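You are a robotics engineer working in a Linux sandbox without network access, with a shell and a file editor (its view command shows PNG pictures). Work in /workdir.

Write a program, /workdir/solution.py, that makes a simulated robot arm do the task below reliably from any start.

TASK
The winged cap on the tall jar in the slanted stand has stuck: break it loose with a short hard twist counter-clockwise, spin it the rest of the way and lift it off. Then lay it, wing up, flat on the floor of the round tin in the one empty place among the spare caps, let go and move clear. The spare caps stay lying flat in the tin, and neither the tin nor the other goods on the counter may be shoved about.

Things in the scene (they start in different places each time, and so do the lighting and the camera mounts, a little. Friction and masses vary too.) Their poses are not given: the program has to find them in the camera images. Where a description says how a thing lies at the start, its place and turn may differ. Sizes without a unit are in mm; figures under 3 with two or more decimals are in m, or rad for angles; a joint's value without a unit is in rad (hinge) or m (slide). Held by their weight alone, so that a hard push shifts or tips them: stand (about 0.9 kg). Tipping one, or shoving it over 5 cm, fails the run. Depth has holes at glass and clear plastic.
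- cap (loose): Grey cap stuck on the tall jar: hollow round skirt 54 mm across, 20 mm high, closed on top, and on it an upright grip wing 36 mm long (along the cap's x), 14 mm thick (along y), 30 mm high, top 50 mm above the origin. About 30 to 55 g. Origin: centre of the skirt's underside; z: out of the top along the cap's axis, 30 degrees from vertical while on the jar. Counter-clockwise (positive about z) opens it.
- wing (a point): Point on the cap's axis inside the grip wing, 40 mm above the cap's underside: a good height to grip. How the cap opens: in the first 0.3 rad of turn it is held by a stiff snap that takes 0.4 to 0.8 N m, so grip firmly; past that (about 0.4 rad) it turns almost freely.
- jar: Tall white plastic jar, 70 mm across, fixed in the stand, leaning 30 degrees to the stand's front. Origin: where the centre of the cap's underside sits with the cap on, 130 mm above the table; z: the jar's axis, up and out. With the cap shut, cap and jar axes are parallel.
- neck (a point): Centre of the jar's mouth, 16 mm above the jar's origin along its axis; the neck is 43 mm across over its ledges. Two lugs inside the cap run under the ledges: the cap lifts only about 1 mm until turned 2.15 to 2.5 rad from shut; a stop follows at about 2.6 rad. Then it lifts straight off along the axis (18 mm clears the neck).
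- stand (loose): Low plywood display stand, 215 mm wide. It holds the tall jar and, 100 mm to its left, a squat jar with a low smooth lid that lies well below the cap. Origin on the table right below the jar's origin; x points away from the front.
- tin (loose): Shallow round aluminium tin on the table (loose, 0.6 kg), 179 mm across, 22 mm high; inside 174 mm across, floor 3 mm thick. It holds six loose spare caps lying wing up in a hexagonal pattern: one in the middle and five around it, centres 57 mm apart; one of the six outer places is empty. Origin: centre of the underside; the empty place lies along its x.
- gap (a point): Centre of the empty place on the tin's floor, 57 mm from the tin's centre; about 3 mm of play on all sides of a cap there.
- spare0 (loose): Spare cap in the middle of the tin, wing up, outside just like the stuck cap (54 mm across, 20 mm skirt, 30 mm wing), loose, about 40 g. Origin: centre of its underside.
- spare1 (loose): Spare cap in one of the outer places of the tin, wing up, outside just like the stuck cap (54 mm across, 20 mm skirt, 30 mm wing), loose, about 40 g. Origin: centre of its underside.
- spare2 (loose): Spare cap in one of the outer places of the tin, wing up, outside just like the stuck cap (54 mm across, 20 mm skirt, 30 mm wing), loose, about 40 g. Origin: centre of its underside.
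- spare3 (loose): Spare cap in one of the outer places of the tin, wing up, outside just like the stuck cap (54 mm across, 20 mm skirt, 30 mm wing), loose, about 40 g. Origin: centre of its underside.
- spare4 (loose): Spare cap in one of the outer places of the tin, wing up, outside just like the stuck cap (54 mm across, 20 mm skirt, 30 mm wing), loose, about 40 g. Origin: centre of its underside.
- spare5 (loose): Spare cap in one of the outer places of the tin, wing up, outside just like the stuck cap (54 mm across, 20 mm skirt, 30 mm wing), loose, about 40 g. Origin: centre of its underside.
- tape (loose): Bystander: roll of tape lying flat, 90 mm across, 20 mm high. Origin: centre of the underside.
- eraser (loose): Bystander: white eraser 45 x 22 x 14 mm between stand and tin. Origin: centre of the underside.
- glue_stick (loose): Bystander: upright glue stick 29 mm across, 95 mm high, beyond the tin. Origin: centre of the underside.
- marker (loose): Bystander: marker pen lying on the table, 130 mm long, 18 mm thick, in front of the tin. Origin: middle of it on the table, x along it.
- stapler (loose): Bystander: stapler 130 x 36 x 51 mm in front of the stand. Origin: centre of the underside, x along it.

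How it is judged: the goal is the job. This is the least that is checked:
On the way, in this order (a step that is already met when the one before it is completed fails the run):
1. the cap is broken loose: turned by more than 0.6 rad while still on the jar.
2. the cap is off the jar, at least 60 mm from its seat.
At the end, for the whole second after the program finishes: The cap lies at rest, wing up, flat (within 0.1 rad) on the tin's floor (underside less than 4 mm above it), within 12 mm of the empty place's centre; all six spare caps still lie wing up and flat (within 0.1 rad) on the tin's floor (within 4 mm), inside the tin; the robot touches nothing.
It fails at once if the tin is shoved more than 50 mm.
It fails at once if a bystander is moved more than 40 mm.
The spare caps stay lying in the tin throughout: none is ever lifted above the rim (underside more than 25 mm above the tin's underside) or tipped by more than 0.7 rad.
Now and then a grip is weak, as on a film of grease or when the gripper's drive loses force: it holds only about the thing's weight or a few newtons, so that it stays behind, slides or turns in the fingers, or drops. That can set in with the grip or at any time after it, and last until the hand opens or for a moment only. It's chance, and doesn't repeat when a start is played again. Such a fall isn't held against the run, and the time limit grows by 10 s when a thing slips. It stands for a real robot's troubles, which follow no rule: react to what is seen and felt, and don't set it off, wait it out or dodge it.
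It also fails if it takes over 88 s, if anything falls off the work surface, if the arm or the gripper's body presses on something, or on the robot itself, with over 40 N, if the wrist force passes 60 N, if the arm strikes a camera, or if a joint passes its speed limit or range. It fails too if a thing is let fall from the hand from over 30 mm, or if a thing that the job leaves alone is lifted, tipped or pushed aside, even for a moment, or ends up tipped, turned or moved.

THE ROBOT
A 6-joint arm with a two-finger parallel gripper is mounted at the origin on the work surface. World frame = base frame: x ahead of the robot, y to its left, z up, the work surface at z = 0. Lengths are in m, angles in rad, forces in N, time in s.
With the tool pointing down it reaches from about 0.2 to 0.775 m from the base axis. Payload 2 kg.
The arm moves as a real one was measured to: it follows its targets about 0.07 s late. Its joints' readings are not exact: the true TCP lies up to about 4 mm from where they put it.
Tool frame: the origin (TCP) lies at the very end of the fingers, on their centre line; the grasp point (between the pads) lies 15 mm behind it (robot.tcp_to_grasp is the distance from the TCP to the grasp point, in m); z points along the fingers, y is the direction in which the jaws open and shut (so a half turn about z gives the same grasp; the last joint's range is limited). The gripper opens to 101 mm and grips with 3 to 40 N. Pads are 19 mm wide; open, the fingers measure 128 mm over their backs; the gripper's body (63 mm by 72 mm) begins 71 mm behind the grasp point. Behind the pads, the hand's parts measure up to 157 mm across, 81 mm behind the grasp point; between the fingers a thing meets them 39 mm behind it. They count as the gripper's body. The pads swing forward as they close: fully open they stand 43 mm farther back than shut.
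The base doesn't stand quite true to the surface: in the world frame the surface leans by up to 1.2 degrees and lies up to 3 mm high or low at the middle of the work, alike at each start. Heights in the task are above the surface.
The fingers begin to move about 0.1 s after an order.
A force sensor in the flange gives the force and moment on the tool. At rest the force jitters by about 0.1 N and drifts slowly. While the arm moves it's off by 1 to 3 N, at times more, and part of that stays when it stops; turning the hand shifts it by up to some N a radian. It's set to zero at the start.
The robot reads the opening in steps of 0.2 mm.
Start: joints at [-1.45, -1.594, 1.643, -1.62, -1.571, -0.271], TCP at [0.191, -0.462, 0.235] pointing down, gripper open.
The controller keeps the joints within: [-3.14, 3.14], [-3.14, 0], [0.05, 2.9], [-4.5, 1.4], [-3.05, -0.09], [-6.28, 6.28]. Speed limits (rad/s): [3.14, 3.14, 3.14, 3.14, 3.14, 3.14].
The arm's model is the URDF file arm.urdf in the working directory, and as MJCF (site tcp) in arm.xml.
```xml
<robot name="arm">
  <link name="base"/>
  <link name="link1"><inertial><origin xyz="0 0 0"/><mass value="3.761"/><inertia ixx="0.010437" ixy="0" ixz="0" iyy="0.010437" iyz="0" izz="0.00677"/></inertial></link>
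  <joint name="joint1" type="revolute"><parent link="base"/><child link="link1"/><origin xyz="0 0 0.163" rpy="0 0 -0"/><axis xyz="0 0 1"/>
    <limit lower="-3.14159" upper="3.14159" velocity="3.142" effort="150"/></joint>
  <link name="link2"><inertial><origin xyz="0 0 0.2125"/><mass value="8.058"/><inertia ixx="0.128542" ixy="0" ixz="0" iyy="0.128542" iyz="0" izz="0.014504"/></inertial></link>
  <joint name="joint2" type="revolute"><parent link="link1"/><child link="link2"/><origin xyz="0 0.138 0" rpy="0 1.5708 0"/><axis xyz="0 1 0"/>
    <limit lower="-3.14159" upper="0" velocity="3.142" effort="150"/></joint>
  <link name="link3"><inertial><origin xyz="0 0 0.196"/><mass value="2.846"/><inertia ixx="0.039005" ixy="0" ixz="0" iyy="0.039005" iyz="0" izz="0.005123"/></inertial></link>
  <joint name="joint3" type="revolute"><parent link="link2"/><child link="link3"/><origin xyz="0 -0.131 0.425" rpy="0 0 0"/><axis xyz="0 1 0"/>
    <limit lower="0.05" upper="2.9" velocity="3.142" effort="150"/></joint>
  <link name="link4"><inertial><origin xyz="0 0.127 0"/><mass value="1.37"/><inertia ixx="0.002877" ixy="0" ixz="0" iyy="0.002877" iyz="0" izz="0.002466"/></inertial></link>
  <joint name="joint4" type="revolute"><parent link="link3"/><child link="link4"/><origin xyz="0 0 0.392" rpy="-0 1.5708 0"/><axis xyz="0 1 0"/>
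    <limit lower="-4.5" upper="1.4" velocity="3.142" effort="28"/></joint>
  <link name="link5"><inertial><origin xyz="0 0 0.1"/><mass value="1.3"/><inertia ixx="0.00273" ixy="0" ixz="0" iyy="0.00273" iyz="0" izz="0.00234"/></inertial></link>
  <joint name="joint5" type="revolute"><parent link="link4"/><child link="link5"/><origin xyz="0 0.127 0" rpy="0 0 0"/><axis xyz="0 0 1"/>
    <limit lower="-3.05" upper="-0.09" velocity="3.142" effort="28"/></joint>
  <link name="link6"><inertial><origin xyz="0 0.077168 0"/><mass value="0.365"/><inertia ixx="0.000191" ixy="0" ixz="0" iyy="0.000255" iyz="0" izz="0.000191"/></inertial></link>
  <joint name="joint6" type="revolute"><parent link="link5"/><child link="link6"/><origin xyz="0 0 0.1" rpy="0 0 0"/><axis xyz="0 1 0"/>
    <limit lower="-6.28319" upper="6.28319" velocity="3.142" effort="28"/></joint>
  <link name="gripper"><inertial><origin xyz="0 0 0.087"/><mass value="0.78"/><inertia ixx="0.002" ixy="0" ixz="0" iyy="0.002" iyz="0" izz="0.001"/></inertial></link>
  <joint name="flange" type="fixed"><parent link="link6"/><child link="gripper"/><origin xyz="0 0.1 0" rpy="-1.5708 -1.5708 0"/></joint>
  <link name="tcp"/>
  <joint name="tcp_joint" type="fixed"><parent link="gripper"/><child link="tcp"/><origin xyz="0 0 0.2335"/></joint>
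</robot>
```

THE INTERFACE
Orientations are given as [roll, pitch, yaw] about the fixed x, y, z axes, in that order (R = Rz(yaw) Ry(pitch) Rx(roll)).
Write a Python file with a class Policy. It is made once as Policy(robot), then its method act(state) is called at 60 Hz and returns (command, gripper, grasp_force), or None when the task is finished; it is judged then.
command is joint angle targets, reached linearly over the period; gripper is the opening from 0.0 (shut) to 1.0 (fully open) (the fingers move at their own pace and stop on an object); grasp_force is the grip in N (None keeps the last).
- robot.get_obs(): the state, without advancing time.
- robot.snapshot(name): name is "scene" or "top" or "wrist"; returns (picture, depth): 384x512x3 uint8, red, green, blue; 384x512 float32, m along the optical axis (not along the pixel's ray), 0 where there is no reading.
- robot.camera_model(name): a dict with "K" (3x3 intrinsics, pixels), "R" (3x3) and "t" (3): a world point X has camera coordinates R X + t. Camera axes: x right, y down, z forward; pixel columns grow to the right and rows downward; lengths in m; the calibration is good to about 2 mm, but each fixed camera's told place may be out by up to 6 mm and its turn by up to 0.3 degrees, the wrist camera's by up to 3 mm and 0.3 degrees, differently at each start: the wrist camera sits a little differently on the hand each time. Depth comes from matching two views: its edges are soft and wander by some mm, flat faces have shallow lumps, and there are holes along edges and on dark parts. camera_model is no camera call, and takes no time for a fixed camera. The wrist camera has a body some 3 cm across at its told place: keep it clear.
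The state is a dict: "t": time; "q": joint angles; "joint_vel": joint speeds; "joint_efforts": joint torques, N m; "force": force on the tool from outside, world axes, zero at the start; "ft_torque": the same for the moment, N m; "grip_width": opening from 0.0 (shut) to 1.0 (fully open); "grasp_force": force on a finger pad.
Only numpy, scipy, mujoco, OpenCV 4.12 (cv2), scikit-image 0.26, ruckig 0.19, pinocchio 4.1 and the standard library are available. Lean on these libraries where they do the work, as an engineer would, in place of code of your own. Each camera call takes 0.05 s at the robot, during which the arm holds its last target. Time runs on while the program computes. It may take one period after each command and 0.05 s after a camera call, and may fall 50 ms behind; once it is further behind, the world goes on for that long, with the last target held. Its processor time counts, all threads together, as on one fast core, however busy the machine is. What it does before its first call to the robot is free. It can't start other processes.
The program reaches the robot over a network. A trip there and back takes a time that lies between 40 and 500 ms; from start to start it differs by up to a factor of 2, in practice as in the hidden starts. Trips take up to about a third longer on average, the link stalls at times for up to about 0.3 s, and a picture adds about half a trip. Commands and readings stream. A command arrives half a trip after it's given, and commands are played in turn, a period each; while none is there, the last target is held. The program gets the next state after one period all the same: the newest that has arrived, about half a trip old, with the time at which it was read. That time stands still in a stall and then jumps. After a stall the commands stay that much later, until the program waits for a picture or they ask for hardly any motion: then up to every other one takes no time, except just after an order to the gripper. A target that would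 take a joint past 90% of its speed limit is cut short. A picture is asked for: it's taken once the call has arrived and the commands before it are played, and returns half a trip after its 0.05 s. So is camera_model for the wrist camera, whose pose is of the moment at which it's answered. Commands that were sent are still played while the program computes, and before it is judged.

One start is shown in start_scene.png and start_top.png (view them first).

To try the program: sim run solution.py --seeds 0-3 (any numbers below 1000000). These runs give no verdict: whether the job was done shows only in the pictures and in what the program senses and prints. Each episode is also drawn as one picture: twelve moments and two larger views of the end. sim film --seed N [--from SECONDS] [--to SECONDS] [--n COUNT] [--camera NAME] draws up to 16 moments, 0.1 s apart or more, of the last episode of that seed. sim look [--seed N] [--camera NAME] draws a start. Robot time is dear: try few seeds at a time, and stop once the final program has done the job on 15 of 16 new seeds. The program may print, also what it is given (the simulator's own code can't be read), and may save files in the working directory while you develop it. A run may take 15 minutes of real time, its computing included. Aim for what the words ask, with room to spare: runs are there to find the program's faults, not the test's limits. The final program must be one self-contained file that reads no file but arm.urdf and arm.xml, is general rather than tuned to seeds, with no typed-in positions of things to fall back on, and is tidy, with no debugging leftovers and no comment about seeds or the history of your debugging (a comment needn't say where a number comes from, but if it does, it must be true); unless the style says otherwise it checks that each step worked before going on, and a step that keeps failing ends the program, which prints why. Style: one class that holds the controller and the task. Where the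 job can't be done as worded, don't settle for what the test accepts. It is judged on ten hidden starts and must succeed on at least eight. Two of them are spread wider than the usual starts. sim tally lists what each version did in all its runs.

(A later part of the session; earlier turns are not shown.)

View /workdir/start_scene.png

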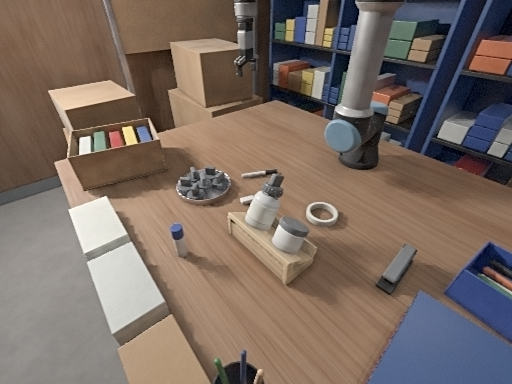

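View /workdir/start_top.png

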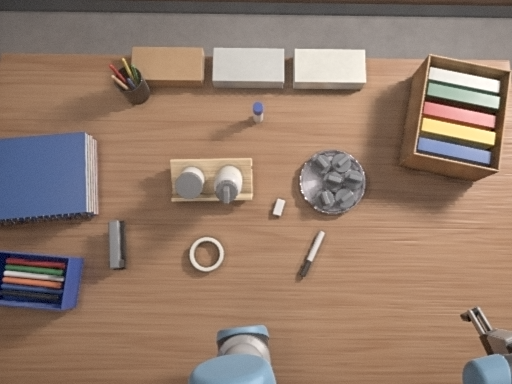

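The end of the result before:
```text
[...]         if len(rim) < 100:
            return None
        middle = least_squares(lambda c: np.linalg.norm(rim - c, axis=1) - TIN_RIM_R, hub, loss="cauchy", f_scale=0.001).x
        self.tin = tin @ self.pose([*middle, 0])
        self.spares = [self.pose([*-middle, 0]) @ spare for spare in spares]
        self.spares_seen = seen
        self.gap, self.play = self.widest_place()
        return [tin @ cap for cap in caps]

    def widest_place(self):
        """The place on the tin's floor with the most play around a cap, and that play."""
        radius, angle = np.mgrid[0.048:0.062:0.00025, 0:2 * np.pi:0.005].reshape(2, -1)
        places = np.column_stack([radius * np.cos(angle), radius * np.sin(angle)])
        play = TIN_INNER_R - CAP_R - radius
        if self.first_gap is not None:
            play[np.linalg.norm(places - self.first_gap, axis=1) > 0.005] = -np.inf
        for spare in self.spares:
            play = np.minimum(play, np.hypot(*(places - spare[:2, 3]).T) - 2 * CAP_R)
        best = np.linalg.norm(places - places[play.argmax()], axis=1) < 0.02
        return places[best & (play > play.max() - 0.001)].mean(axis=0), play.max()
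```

```bash
cd /workdir; wc -l solution.py; grep -n "    def " solution.py | awk '{print $3}' | cut -d'(' -f1 | sort | uniq -d; sed -n 295,560p solution.py
```

```bash
cd /workdir; sed -n 560,785p solution.py
```

```text
1049 solution.py
            return None if cap is None else self.facing(cap, half_open[:3, 0])
        if self.is_at_tin(spot):
            return self.cap_at_tin(*(yield from self.view_tin()))
        self.opening = MAX_OPENING
        outward = np.r_[spot[:2], 0] / np.linalg.norm(spot[:2])
        for turn in (0, 1.5):
            view = self.frame(spot, -self.up, outward) @ self.pose(turn=(0, 0, turn)) @ self.pose((-0.035, 0, 0))
            view[:3, 3] = self.at_height(view[:3, 3], max(0.11, self.tallest(spot, spot, 0.11) + 0.02))
            if self.solve(view) is not None:
                yield from self.travel(view)
                points = yield from self.look()
                self.level_table(points)
                cap = self.fit_loose_cap(points[self.height(points) > 0.007], spot)
                if cap is not None:
                    self.note_surroundings(points, cap)
                    return cap
        return None

    def grips(self, cap):
        """The free and reachable grips on a loose cap as (hand pose, width, angle off its axis), best first."""
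        found = []
        for angle, half in itertools.product(np.radians(np.arange(-75, 76, 15)), (0, np.pi)):
            grip = cap @ self.pose((0, 0, 0.038), (0, angle, 0)) @ self.pose((0, 0, -0.013), (0, 0, half)) @ FLIP
            found.append((grip, 2 * WING_HALF_WIDTH, abs(angle)))
        uphill = cap[:3, :3].T @ self.up
        sides = np.arctan2(uphill[1], uphill[0]) + np.radians([0, 15, -15, 30, -30, 45, -45, 70, -70, 90, -90])
        for side, angle, beyond in itertools.product(sides, np.radians(np.arange(45, 181, 10)), (0.008, 0.001)):
            across = cap @ self.pose((0, 0, SKIRT_H / 2), (0, 0, side)) @ self.pose(turn=(0, angle, 0))
            grip = across @ self.pose((0, 0, -beyond - self.pad_setback(2 * CAP_R))) @ FLIP
            found += [(grip, 2 * CAP_R, angle), (grip * [-1, -1, 1, 1], 2 * CAP_R, angle)]
        def awkwardness(entry):
            grip, _, angle = entry
            return angle + 0.5 * abs(grip[:3, 1] @ self.up) - 0.03 * grip[:2, 0] @ cap[:2, 3]
        for grip, width, angle in sorted((g for g in found if g[0][:3, 2] @ self.up < -np.cos(0.9)), key=awkwardness):
            if self.is_clear(grip, width + JAW_PLAY, self.clutter, width) and self.solve(grip, 0.06) is not None:
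                yield grip, width, angle

    def pick_up(self, cap):
        """Take a loose cap by the wing, or else stand it up. Returns (in hand, where to look next)."""
        self.say(f"picking up the cap at {cap[:3, 3].round(3)}, tilted {np.arccos(min(1, cap[:3, 2] @ self.up)):.2f} rad")
        for grip, width, angle in self.grips(cap):
            plan = None if angle < 0.3 else self.plan_set_down(np.linalg.inv(grip) @ cap, width)
            if angle < 0.3 or plan is not None:
                break
        else:
            raise RuntimeError("the cap lies where the hand cannot grip it")
        self.opening = width + JAW_PLAY
        yield from self.travel(grip @ self.pose((0, 0, -0.06)))
        yield from self.wait(0.3)
        wedged = self.resisted(-self.up, 7.0)
        lifted = yield from self.grasp(grip, width)
        if lifted and not (yield from self.move(self.raised(grip, 0.05), 0.1, stop=wedged)):
            lifted = False
            yield from self.put_back(grip)
        if not lifted:
            self.say("the cap did not come: letting go to try again")
            yield from self.let_go(width + JAW_PLAY)
            return False, cap[:3, 3]
        if plan is None:
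            return True, None
        return False, (yield from self.set_down(plan, width + JAW_PLAY))

    def plan_set_down(self, held, width):
        """A hand pose that puts the held cap on a bare patch, with that patch; None if there is none.

        The cap is put upright enough to settle so. If the grip does not allow that, it is laid on its side
        so that the next grip will.
        """
        axis = held[:3, 2]
        angle = np.arccos(-axis[2])
        upright = angle < MAX_GRIP_ANGLE
        leans = [a for a in (1.0, 0.85) if a > angle - 0.6] if upright else [angle - LYING_TILT]
        room = ndimage.distance_transform_edt(ndimage.median_filter(self.relief, 3) < 0.012) * CELL
        spots = self.cell_centre(np.argwhere(((room > 0.065) & (self.relief > -1))[::10, ::10]) * 10)
        spots = spots[np.abs(np.linalg.norm(spots, axis=1) - 0.58) < 0.11]
        spots = spots[np.argsort(np.linalg.norm(spots - self.hand()[:3, 3], axis=1))[:20]]
        yaws = (0.8, -0.8, 1.4, -1.4, 0) if upright else (1.4, -1.4, 0.8, -0.8)
        for lean, spot, yaw in itertools.product(leans, spots, yaws):
            heading = np.arctan2(spot[1], spot[0]) + yaw + np.pi * (not upright)
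            hand = self.frame(spot, -self.up, [np.cos(heading), np.sin(heading), 0])
            hand = hand @ self.pose(turn=(0, min(lean, angle), 0)) @ self.pose(turn=(0, 0, -np.arctan2(axis[1], axis[0])))
            cap = hand @ held
            x, y, z = self.up @ cap[:3, :3]
            lowest = min(min(0, SKIRT_H * z) - CAP_R * np.hypot(x, y),
                         CAP_H * z - abs(x) * WING_HALF_LENGTH - abs(y) * WING_HALF_WIDTH)
            hand[:3, 3] += spot - cap[:3, 3] - lowest * self.up
            if self.is_clear(hand, width + JAW_PLAY, self.clutter, width) and self.solve(hand, 0.06) is not None:
                if upright or next(self.grips(hand @ held), (0, 0, np.pi))[2] < MAX_GRIP_ANGLE:
                    return hand, spot
        return None

    def set_down(self, plan, opening):
        """Carry out a planned setting down. Returns where to look for the cap."""
        if plan is None:
            raise RuntimeError("no bare patch to set the cap down on")
        hand, spot = plan
        yield from self.travel(self.raised(hand, 0.03))
        if self.empty():
            self.say("the cap has left the hand")
            return None
        self.grip_force = LIGHT_GRIP
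        yield from self.wait(0.2)
        yield from self.move(self.raised(hand, 0.007), 0.06, stop=self.resisted(self.up, 6.0))
        yield from self.lower(hand, [(-0.006, 0.008)])
        yield from self.let_go(opening)
        return spot

    def restore_spares(self):
        """Slide back the spare caps that a falling cap has jostled into the empty place."""
        self.say("the spare caps have crowded the empty place: sliding them back")
        for _ in range(3):
            yield from self.view_tin()
            if self.play >= LEAST_PLAY:
                return
            spare, home = min(zip(self.spares, self.first_spares),
                              key=lambda pair: np.linalg.norm(pair[0][:2, 3] - self.first_gap))
            grip = self.hand_on(self.facing(self.tin @ spare, self.hand()[:3, 0]))
            self.opening = NARROW_OPENING
            yield from self.move(self.raised(grip, 0.05))
            if (yield from self.grasp(grip, 2 * WING_HALF_WIDTH)):
                slide = self.tin[:3, :2] @ (home - spare)[:2, 3]
                yield from self.move(self.pose(slide + UNLOAD * self.up) @ grip, 0.01, steady=True,
                                     stop=self.resisted(-slide / np.linalg.norm(slide), 4.0))
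            yield from self.let_go(NARROW_OPENING)
        yield from self.view_tin()
        if self.play < LEAST_PLAY:
            raise RuntimeError("the spare caps leave no room for the cap")

    # ------------------------------------------------------------------ geometry

    @staticmethod
    def pose(shift=(0, 0, 0), turn=(0, 0, 0)):
        T = np.eye(4)
        T[:3, :3] = Rotation.from_rotvec(turn).as_matrix()
        T[:3, 3] = shift
        return T

    @staticmethod
    def frame(origin, z, x):
        """The frame with this z axis whose x axis is nearest to x."""
        z = np.asarray(z, float) / np.linalg.norm(z)
        y = np.cross(z, x)
        y /= np.linalg.norm(y)
        T = np.eye(4)
        T[:3] = np.column_stack([np.cross(y, z), y, z, origin])
        return T

    @staticmethod
    def local(T, points):
        return (points - T[:3, 3]) @ T[:3, :3]

    @property
    def up(self):
        return self.table[:3, 2]

    def height(self, points):
        return (points - self.table[:3, 3]) @ self.up

    def at_height(self, point, height):
        return point + (height - self.height(point)) * self.up

    def raised(self, T, by):
        return self.pose(by * self.up) @ T

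    def lifted(self, T, height=TRAVEL_HEIGHT):
        return self.raised(T, max(0.0, height - self.height(T[:3, 3])))

    def hand_on(self, cap, lift=0.0, turn=0.0):
        """The hand's pose on a cap's wing, lifted along and turned about the cap's axis."""
        return cap @ self.pose((0, 0, GRIP_HEIGHT + lift), (0, 0, turn)) @ FLIP

    def facing(self, cap, direction):
        """Of the two poses half a turn apart that look alike, the one whose x is nearer to a direction."""
        return cap if cap[:3, 0] @ direction > 0 else cap @ self.pose(turn=(0, 0, np.pi))

    def cap_at_hand(self):
        """The pose of a cap that is gripped as planned."""
        return self.hand() @ np.linalg.inv(self.hand_on(np.eye(4)))

    def on_seat(self, cap):
        """The wing's turn about the jar's axis and the cap's height along it."""
        relative = np.linalg.inv(self.seat) @ cap
        return np.array([np.arctan2(relative[1, 0], relative[0, 0]), relative[2, 3]])

    def opened(self, cap):
        """How far the cap has turned and risen since it was shut."""
        turn, rise = self.on_seat(cap) - self.shut
        return (turn + 0.2) % np.pi - 0.2, rise

    def is_on_jar(self, cap):
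        return np.linalg.norm((cap - self.seat)[:3, 3]) < 0.02 and cap[:3, 2] @ self.seat[:3, 2] > np.cos(0.3)

    def is_at_tin(self, point):
        return np.linalg.norm((point - self.tin[:3, 3])[:2]) < 0.11

    def is_in_gap(self, cap):
        p = self.local(self.tin, cap[:3, 3])
        return (np.linalg.norm(p[:2] - self.first_gap) < 0.008 and abs(p[2] - TIN_FLOOR) < 0.002
                and cap[:3, 2] @ self.tin[:3, 2] > np.cos(0.05))

    @staticmethod
    def pad_setback(width):
        """How far behind the TCP the fingertips stand at this opening."""
        return 0.055 * (0.998 - np.sqrt(1 - (0.058 + min(width, MAX_OPENING) / 0.11) ** 2))

    def hand_boxes(self, opening, closed=None):
        """The hand as (low, high) corners in the tool frame, for the half with y > 0, while it closes."""
        closed = opening if closed is None else closed
        tip, half = -self.pad_setback(closed), opening / 2
        return np.array([
            [(-0.011, closed / 2, -0.09), (0.011, half + 0.014, tip)],
            [(-0.019, closed / 2, -0.09), (0.019, half + 0.032, tip - 0.032)],
            [(-0.034, 0.0, -0.24), (0.034, max(0.04, half + 0.032), -0.08)],
            [(0.0, 0.0, -0.2), (0.115, 0.03, -0.15)]])

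    def inside_hand(self, p, boxes, margin):
        p = np.column_stack([p[:, 0], np.abs(p[:, 1]), p[:, 2]])
        return np.any([((p > low - margin) & (p < high + margin)).all(axis=1) for low, high in boxes], axis=0)

    def ground_clearance(self, hand, opening, closed=None):
        boxes = self.hand_boxes(opening, closed)
        up = hand[:3, :3].T @ self.up * [1, 0, 1] - [0, abs(hand[:3, 1] @ self.up), 0]
        return self.height(hand[:3, 3]) + (boxes * up).min(axis=1).sum(axis=1).min()

    def is_clear(self, hand, opening, obstacles, closed=None):
        if self.ground_clearance(hand, opening, closed) < 0.003:
            return False
        near = obstacles[((obstacles - hand[:3, 3]) ** 2).sum(axis=1) < 0.22 ** 2]
        return not self.inside_hand(self.local(hand, near), self.hand_boxes(opening, closed), 0.001).any()

    def arm_is_clear(self, q):
        """Whether the wrist's joints and the hand's root keep off the arm's own bulk and the things on the table."""
        hand = self.fk(q)
        _, _, shoulder, elbow, *wrist = self.data.xpos
        bulk = np.vstack([np.linspace((0, 0, 0), (0, 0, shoulder[2]), 4), np.linspace(shoulder, elbow, 9)])
        for joint in [*wrist, hand[:3, 3] - 0.17 * hand[:3, 2]]:
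            if np.linalg.norm(bulk - joint, axis=1).min() < 0.17:
                return False
            if self.height(joint) < 0.25 and self.height(joint) - 0.075 < self.tallest(joint, joint, 0.085):
                return False
        return True

    # ------------------------------------------------------------------ arm and gripper

    def fk(self, q):
        self.data.qpos[:] = q
        mujoco.mj_kinematics(self.model, self.data)
        T = np.eye(4)
        T[:3, :3] = self.data.site_xmat[0].reshape(3, 3)
        T[:3, 3] = self.data.site_xpos[0]
        return T

    def hand(self):
        return self.fk(self.q)

    def ik(self, T, q):
        q, J = q.copy(), np.zeros((6, 6))
        for _ in range(40):
            now = self.fk(q)
            error = np.r_[T[:3, 3] - now[:3, 3], Rotation.from_matrix(T[:3, :3] @ now[:3, :3].T).as_rotvec()]
            if np.abs(error).max() < 1e-5:
                return q
            mujoco.mj_comPos(self.model, self.data)
            mujoco.mj_jacSite(self.model, self.data, J[:3], J[3:], 0)
            step = np.linalg.solve(J.T @ J + 1e-6 * np.eye(6), J.T @ error)
            q += step * min(1.0, 0.3 / np.abs(step).max())
```

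```text
            q += step * min(1.0, 0.3 / np.abs(step).max())
        raise RuntimeError(f"{T[:3, 3].round(3)} is out of reach")

    def solve(self, T, back=0.0):
        """Elbow-up joint angles for a pose that can also be left by `back`, or None."""
        q = np.array([np.arctan2(T[1, 3], T[0, 3]) - 0.25, -1.3, 1.6, -1.87, -1.57, 0.0])
        twist = self.fk(q)[:3, :3].T @ T[:3, :3]
        q[5] = np.arctan2(twist[1, 0] - twist[0, 1], twist[0, 0] + twist[1, 1])
        try:
            q = self.ik(T, q)
            q[5] = min((a for a in q[5] + 2 * np.pi * np.arange(-1, 2) if JOINT_LOW[5] < a < JOINT_HIGH[5]),
                       key=lambda a: abs(a - self.q[5]))
            path = np.array([q, self.ik(T @ self.pose((0, 0, -back)), q), self.ik(self.raised(T, back), q)])
        except RuntimeError:
            return None
        return q if ((path > JOINT_LOW) & (path < JOINT_HIGH)).all() and self.arm_is_clear(q) else None

    def reach(self, T):
        q = self.solve(T)
        if q is None:
            raise RuntimeError(f"{T[:3, 3].round(3)} is out of reach")
        return q

    @staticmethod
    def ease(seconds):
        u = np.linspace(0, 1, round(seconds / DT) + 1)[1:]
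        return u ** 3 * (10 - 15 * u + 6 * u * u)

    def wait(self, seconds):
        for _ in range(round(seconds / DT)):
            yield

    def step_to(self, target):
        """Command joint angles, over several periods if one would be too fast."""
        start = self.q
        periods = int(np.abs(target - start).max() / (TOP_JOINT_SPEED * DT)) + 1
        for k in range(periods):
            self.q = start + (target - start) * (k + 1) / periods
            yield

    def swing(self, goal):
        """Go to joint angles: the hand turns as in a joint-space move, and the TCP sweeps evenly round the base."""
        start = self.q
        ends = np.array([self.fk(q)[:3, 3] for q in (start, goal)])
        a, b = np.column_stack([np.hypot(*ends.T[:2]), np.arctan2(ends[:, 1], ends[:, 0]), ends[:, 2]])
        for u in self.ease(max(0.5, 1.875 * np.abs(goal - start).max() / JOINT_SPEED)):
            q = start + u * (goal - start)
            radius, bearing, z = a + u * (b - a)
            T = self.fk(q)
            T[:3, 3] = radius * np.cos(bearing), radius * np.sin(bearing), z
            yield from self.step_to(self.ik(T, q))

    def move(self, goal, speed=0.4, turn_speed=2.0, via=None, steady=False, stop=None):
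        """Move straight, or in a curve towards `via`, at a peak or a steady speed. False if `stop` ended it."""
        start = self.hand()
        a, c = start[:3, 3], goal[:3, 3]
        b = (a + c) / 2 if via is None else via
        turn = Rotation.from_matrix(goal[:3, :3] @ start[:3, :3].T).as_rotvec()
        seconds = max((np.linalg.norm(b - a) + np.linalg.norm(c - b)) / speed, np.linalg.norm(turn) / turn_speed)
        if seconds < 1e-3:
            return True
        fractions = np.linspace(0, 1, round(seconds / DT) + 2)[1:] if steady else self.ease(max(0.35, 1.875 * seconds))
        for u in fractions:
            if stop and stop():
                return False
            T = self.pose(turn=u * turn) @ start
            T[:3, 3] = (1 - u) ** 2 * a + 2 * u * (1 - u) * b + u * u * c
            yield from self.step_to(self.ik(T, self.q))
        return True

    def travel(self, goal):
        """Go to a pose over whatever stands on the way."""
        start = self.hand()
        if np.linalg.norm((goal - start)[:3, 3]) > 0.03 or np.trace(start[:3, :3].T @ goal[:3, :3]) < 2:
            slanted = max(start[2, 2], goal[2, 2]) > -np.cos(0.4)
            height = min(TRAVEL_HEIGHT, self.tallest(start[:3, 3], goal[:3, 3], 0.4 if slanted else 0.15) + 0.08)
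            over = self.reach(self.lifted(goal, height))
            yield from self.move(self.lifted(start, height))
            yield from self.swing(over)
        yield from self.move(goal)

    def wrench(self, count=3):
        return np.mean(self.wrenches[-count:], axis=0)

    def resisted(self, direction, newtons):
        """A test for the force on the tool having grown along a direction from what it is now."""
        rest = self.wrench(8)
        return lambda: (self.wrench() - rest)[:3] @ direction > newtons

    def width(self):
        return self.state["grip_width"] * MAX_OPENING

    def slipping(self):
        return self.state["grasp_force"] < WEAK_GRIP or abs(self.width() - 2 * WING_HALF_WIDTH) > 0.003

    def empty(self):
        return self.width() < 0.008

    def jaws(self, opening):
        """Order an opening and wait until the fingers have come to rest."""
        self.opening, before = opening, self.width()
        for _ in range(12):
            yield from self.wait(0.1)
            if abs(self.width() - before) > 0.002:
                break
        for _ in range(15):
            before, since = self.width(), self.state["t"]
            yield from self.wait(0.1)
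            if abs(self.width() - before) < 0.0003 and self.state["t"] > since + 0.05:
                break

    def grasp(self, grip, width):
        """Approach along the fingers and close them. True if they hold something this wide firmly."""
        self.grip_force = FIRM_GRIP
        yield from self.move(grip @ self.pose((0, 0, -0.03)), 0.2)
        yield from self.wait(0.1)
        if not (yield from self.move(grip, 0.07, stop=self.resisted(-grip[:3, 2], 8.0))):
            return False
        yield from self.jaws(0.0)
        return self.state["grasp_force"] > WEAK_GRIP and abs(self.width() - width) < 0.004

    def put_back(self, pose):
        """Undo a lift that was resisted, without pressing on what is held."""
        yield from self.move(pose, 0.012, steady=True, stop=self.resisted(self.up, 12.0))

    def let_go(self, opening):
        """Open the jaws and back away along the fingers."""
        yield from self.jaws(opening)
        yield from self.move(self.hand() @ self.pose((0, 0, -0.06)), 0.18)

    # ------------------------------------------------------------------ top camera

    def camera(self, name):
        told = self.robot.camera_model(name)
        T = np.eye(4)
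        T[:3, :3] = told["R"].T
        T[:3, 3] = -told["R"].T @ told["t"]
        return told["K"], T

    @staticmethod
    def cloud(depth, K, camera):
        v, u = np.nonzero(depth > 0)
        z = depth[v, u]
        rays = np.column_stack([(u - K[0, 2]) / K[0, 0] * z, (v - K[1, 2]) / K[1, 1] * z, z])
        return rays @ camera[:3, :3].T + camera[:3, 3]

    def top_cloud(self):
        """What the top camera sees in the arm's reach, less the parked arm and its blurred outline."""
        _, depth = self.robot.snapshot("top")
        points = self.cloud(depth, *self.camera("top"))
        arm = np.zeros(depth.shape, bool)
        arm[depth > 0] = points[:, 2] > 0.23
        points = points[~ndimage.maximum_filter(arm, 11)[depth > 0]]
        reach = np.hypot(points[:, 0], points[:, 1])
        return points[(points[:, 0] > 0.15) & (reach > 0.22) & (reach < 0.92)]

    def cell_centre(self, index):
        return (MAP_CORNER + CELL * index) @ self.table[:3, :2].T + self.table[:3, 3]

    def map_counter(self, points):
        """Find the table's plane, the height map (-1 where nothing was seen) and the obstacle points."""
        plane = self.fit_plane(points, np.eye(4), (0.025, 0.012, 0.006, 0.005))
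        if plane is None:
            raise RuntimeError("the top camera does not see the table")
        self.table = self.frame(plane[:3, 2] * (plane[:3, 2] @ plane[:3, 3]), plane[:3, 2], [1, 0, 0])
        p = self.local(self.table, points)
        index = np.clip(((p[:, :2] - MAP_CORNER) / CELL).round().astype(int), 0, np.array(MAP_SHAPE) - 1)
        self.relief = np.full(MAP_SHAPE, -1.0)
        np.maximum.at(self.relief, tuple(index.T), p[:, 2])
        grown = ndimage.maximum_filter(ndimage.median_filter(self.relief, 3), 3)
        self.clutter = self.cell_centre(np.argwhere(grown > 0.012)) + grown[grown > 0.012, None] * self.up

    def tallest(self, a, b, radius):
        """The height of the tallest thing near the line from a to b."""
        offset, line = (self.clutter - a)[:, :2], (b - a)[:2]
        along = np.clip(offset @ line / (line @ line + 1e-9), 0, 1)
        near = np.linalg.norm(offset - along[:, None] * line, axis=1) < radius
        return self.height(self.clutter[near]).max(initial=0.0)

    def survey(self):
        """Map the counter and find the tin and the jar roughly."""
        points = self.top_cloud()
        self.map_counter(points)
        self.first_relief = self.relief
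        self.tin = self.frame(self.spot_tin(), self.up, [1, 0, 0])
        self.seat = self.spot_jar(points)

    def spot_tin(self):
        """Match the height map with a ring of caps around a middle one, on bare table."""
        def total(image, kernel):
            return cv2.filter2D(image, -1, kernel, borderType=cv2.BORDER_CONSTANT)
        x, y = np.mgrid[-27:28, -27:28] * CELL
        radius = np.hypot(x, y)
        mask, known, image = 1.0 * (radius < 0.104), 1.0 * (self.relief > -1), np.clip(self.relief, 0, 0.07)
        cover, errors = total(known, mask), []
        for phase in np.radians(np.arange(0, 60, 10)):
            away = np.min([radius] + [np.hypot(x - PITCH * np.cos(a), y - PITCH * np.sin(a))
                                      for a in phase + np.arange(6) * np.pi / 3], axis=0)
            shape = np.interp(away, [0.007, 0.02, 0.025, 0.03], [0.045, 0.022, 0.02, 0.01]) * (radius < 0.09)
            errors.append(total(known, shape ** 2) - 2 * total(image, shape))
        error = (np.min(errors, axis=0) + total(image ** 2, mask)) / np.maximum(cover, 1)
        error[cover < 0.7 * mask.sum()] = np.inf
        if error.min() > 0.016 ** 2:
            raise RuntimeError("the top camera does not see the tin")
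        return self.cell_centre(np.array(np.unravel_index(error.argmin(), MAP_SHAPE)))

    def spot_jar(self, points):
        """Try a leaning, capped jar under each small, high peak of the height map."""
        points = points[self.height(points) > 0.1]
        labels, count = ndimage.label(ndimage.binary_closing(self.relief > 0.15, iterations=2))
        best, most = None, 200
        for k in range(count):
            blob = np.argwhere(labels == k + 1)
            if len(blob) < 15 or np.ptp(blob, axis=0).max() * CELL > 0.1:
                continue
            peak = self.at_height(self.cell_centre(np.median(blob, axis=0)), SEAT_HEIGHT)
            near = points[np.linalg.norm(points - peak, axis=1) < 0.11]
            for yaw in np.radians(np.arange(0, 360, 10)):
                front = self.table[:3, :2] @ [np.cos(yaw), np.sin(yaw)]
                seat = self.frame(peak - 0.01 * front, np.cos(JAR_LEAN) * self.up + np.sin(JAR_LEAN) * front, front)
                p = self.local(seat, near)
                body = np.maximum(np.hypot(p[:, 0], p[:, 1]) - JAR_R, p[:, 2] + 0.012)
                support = np.sum(np.abs(np.minimum(self.cap_distance(p), body)) < 0.006)
                if support > most:
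                    best, most = seat, support
        if best is None:
```

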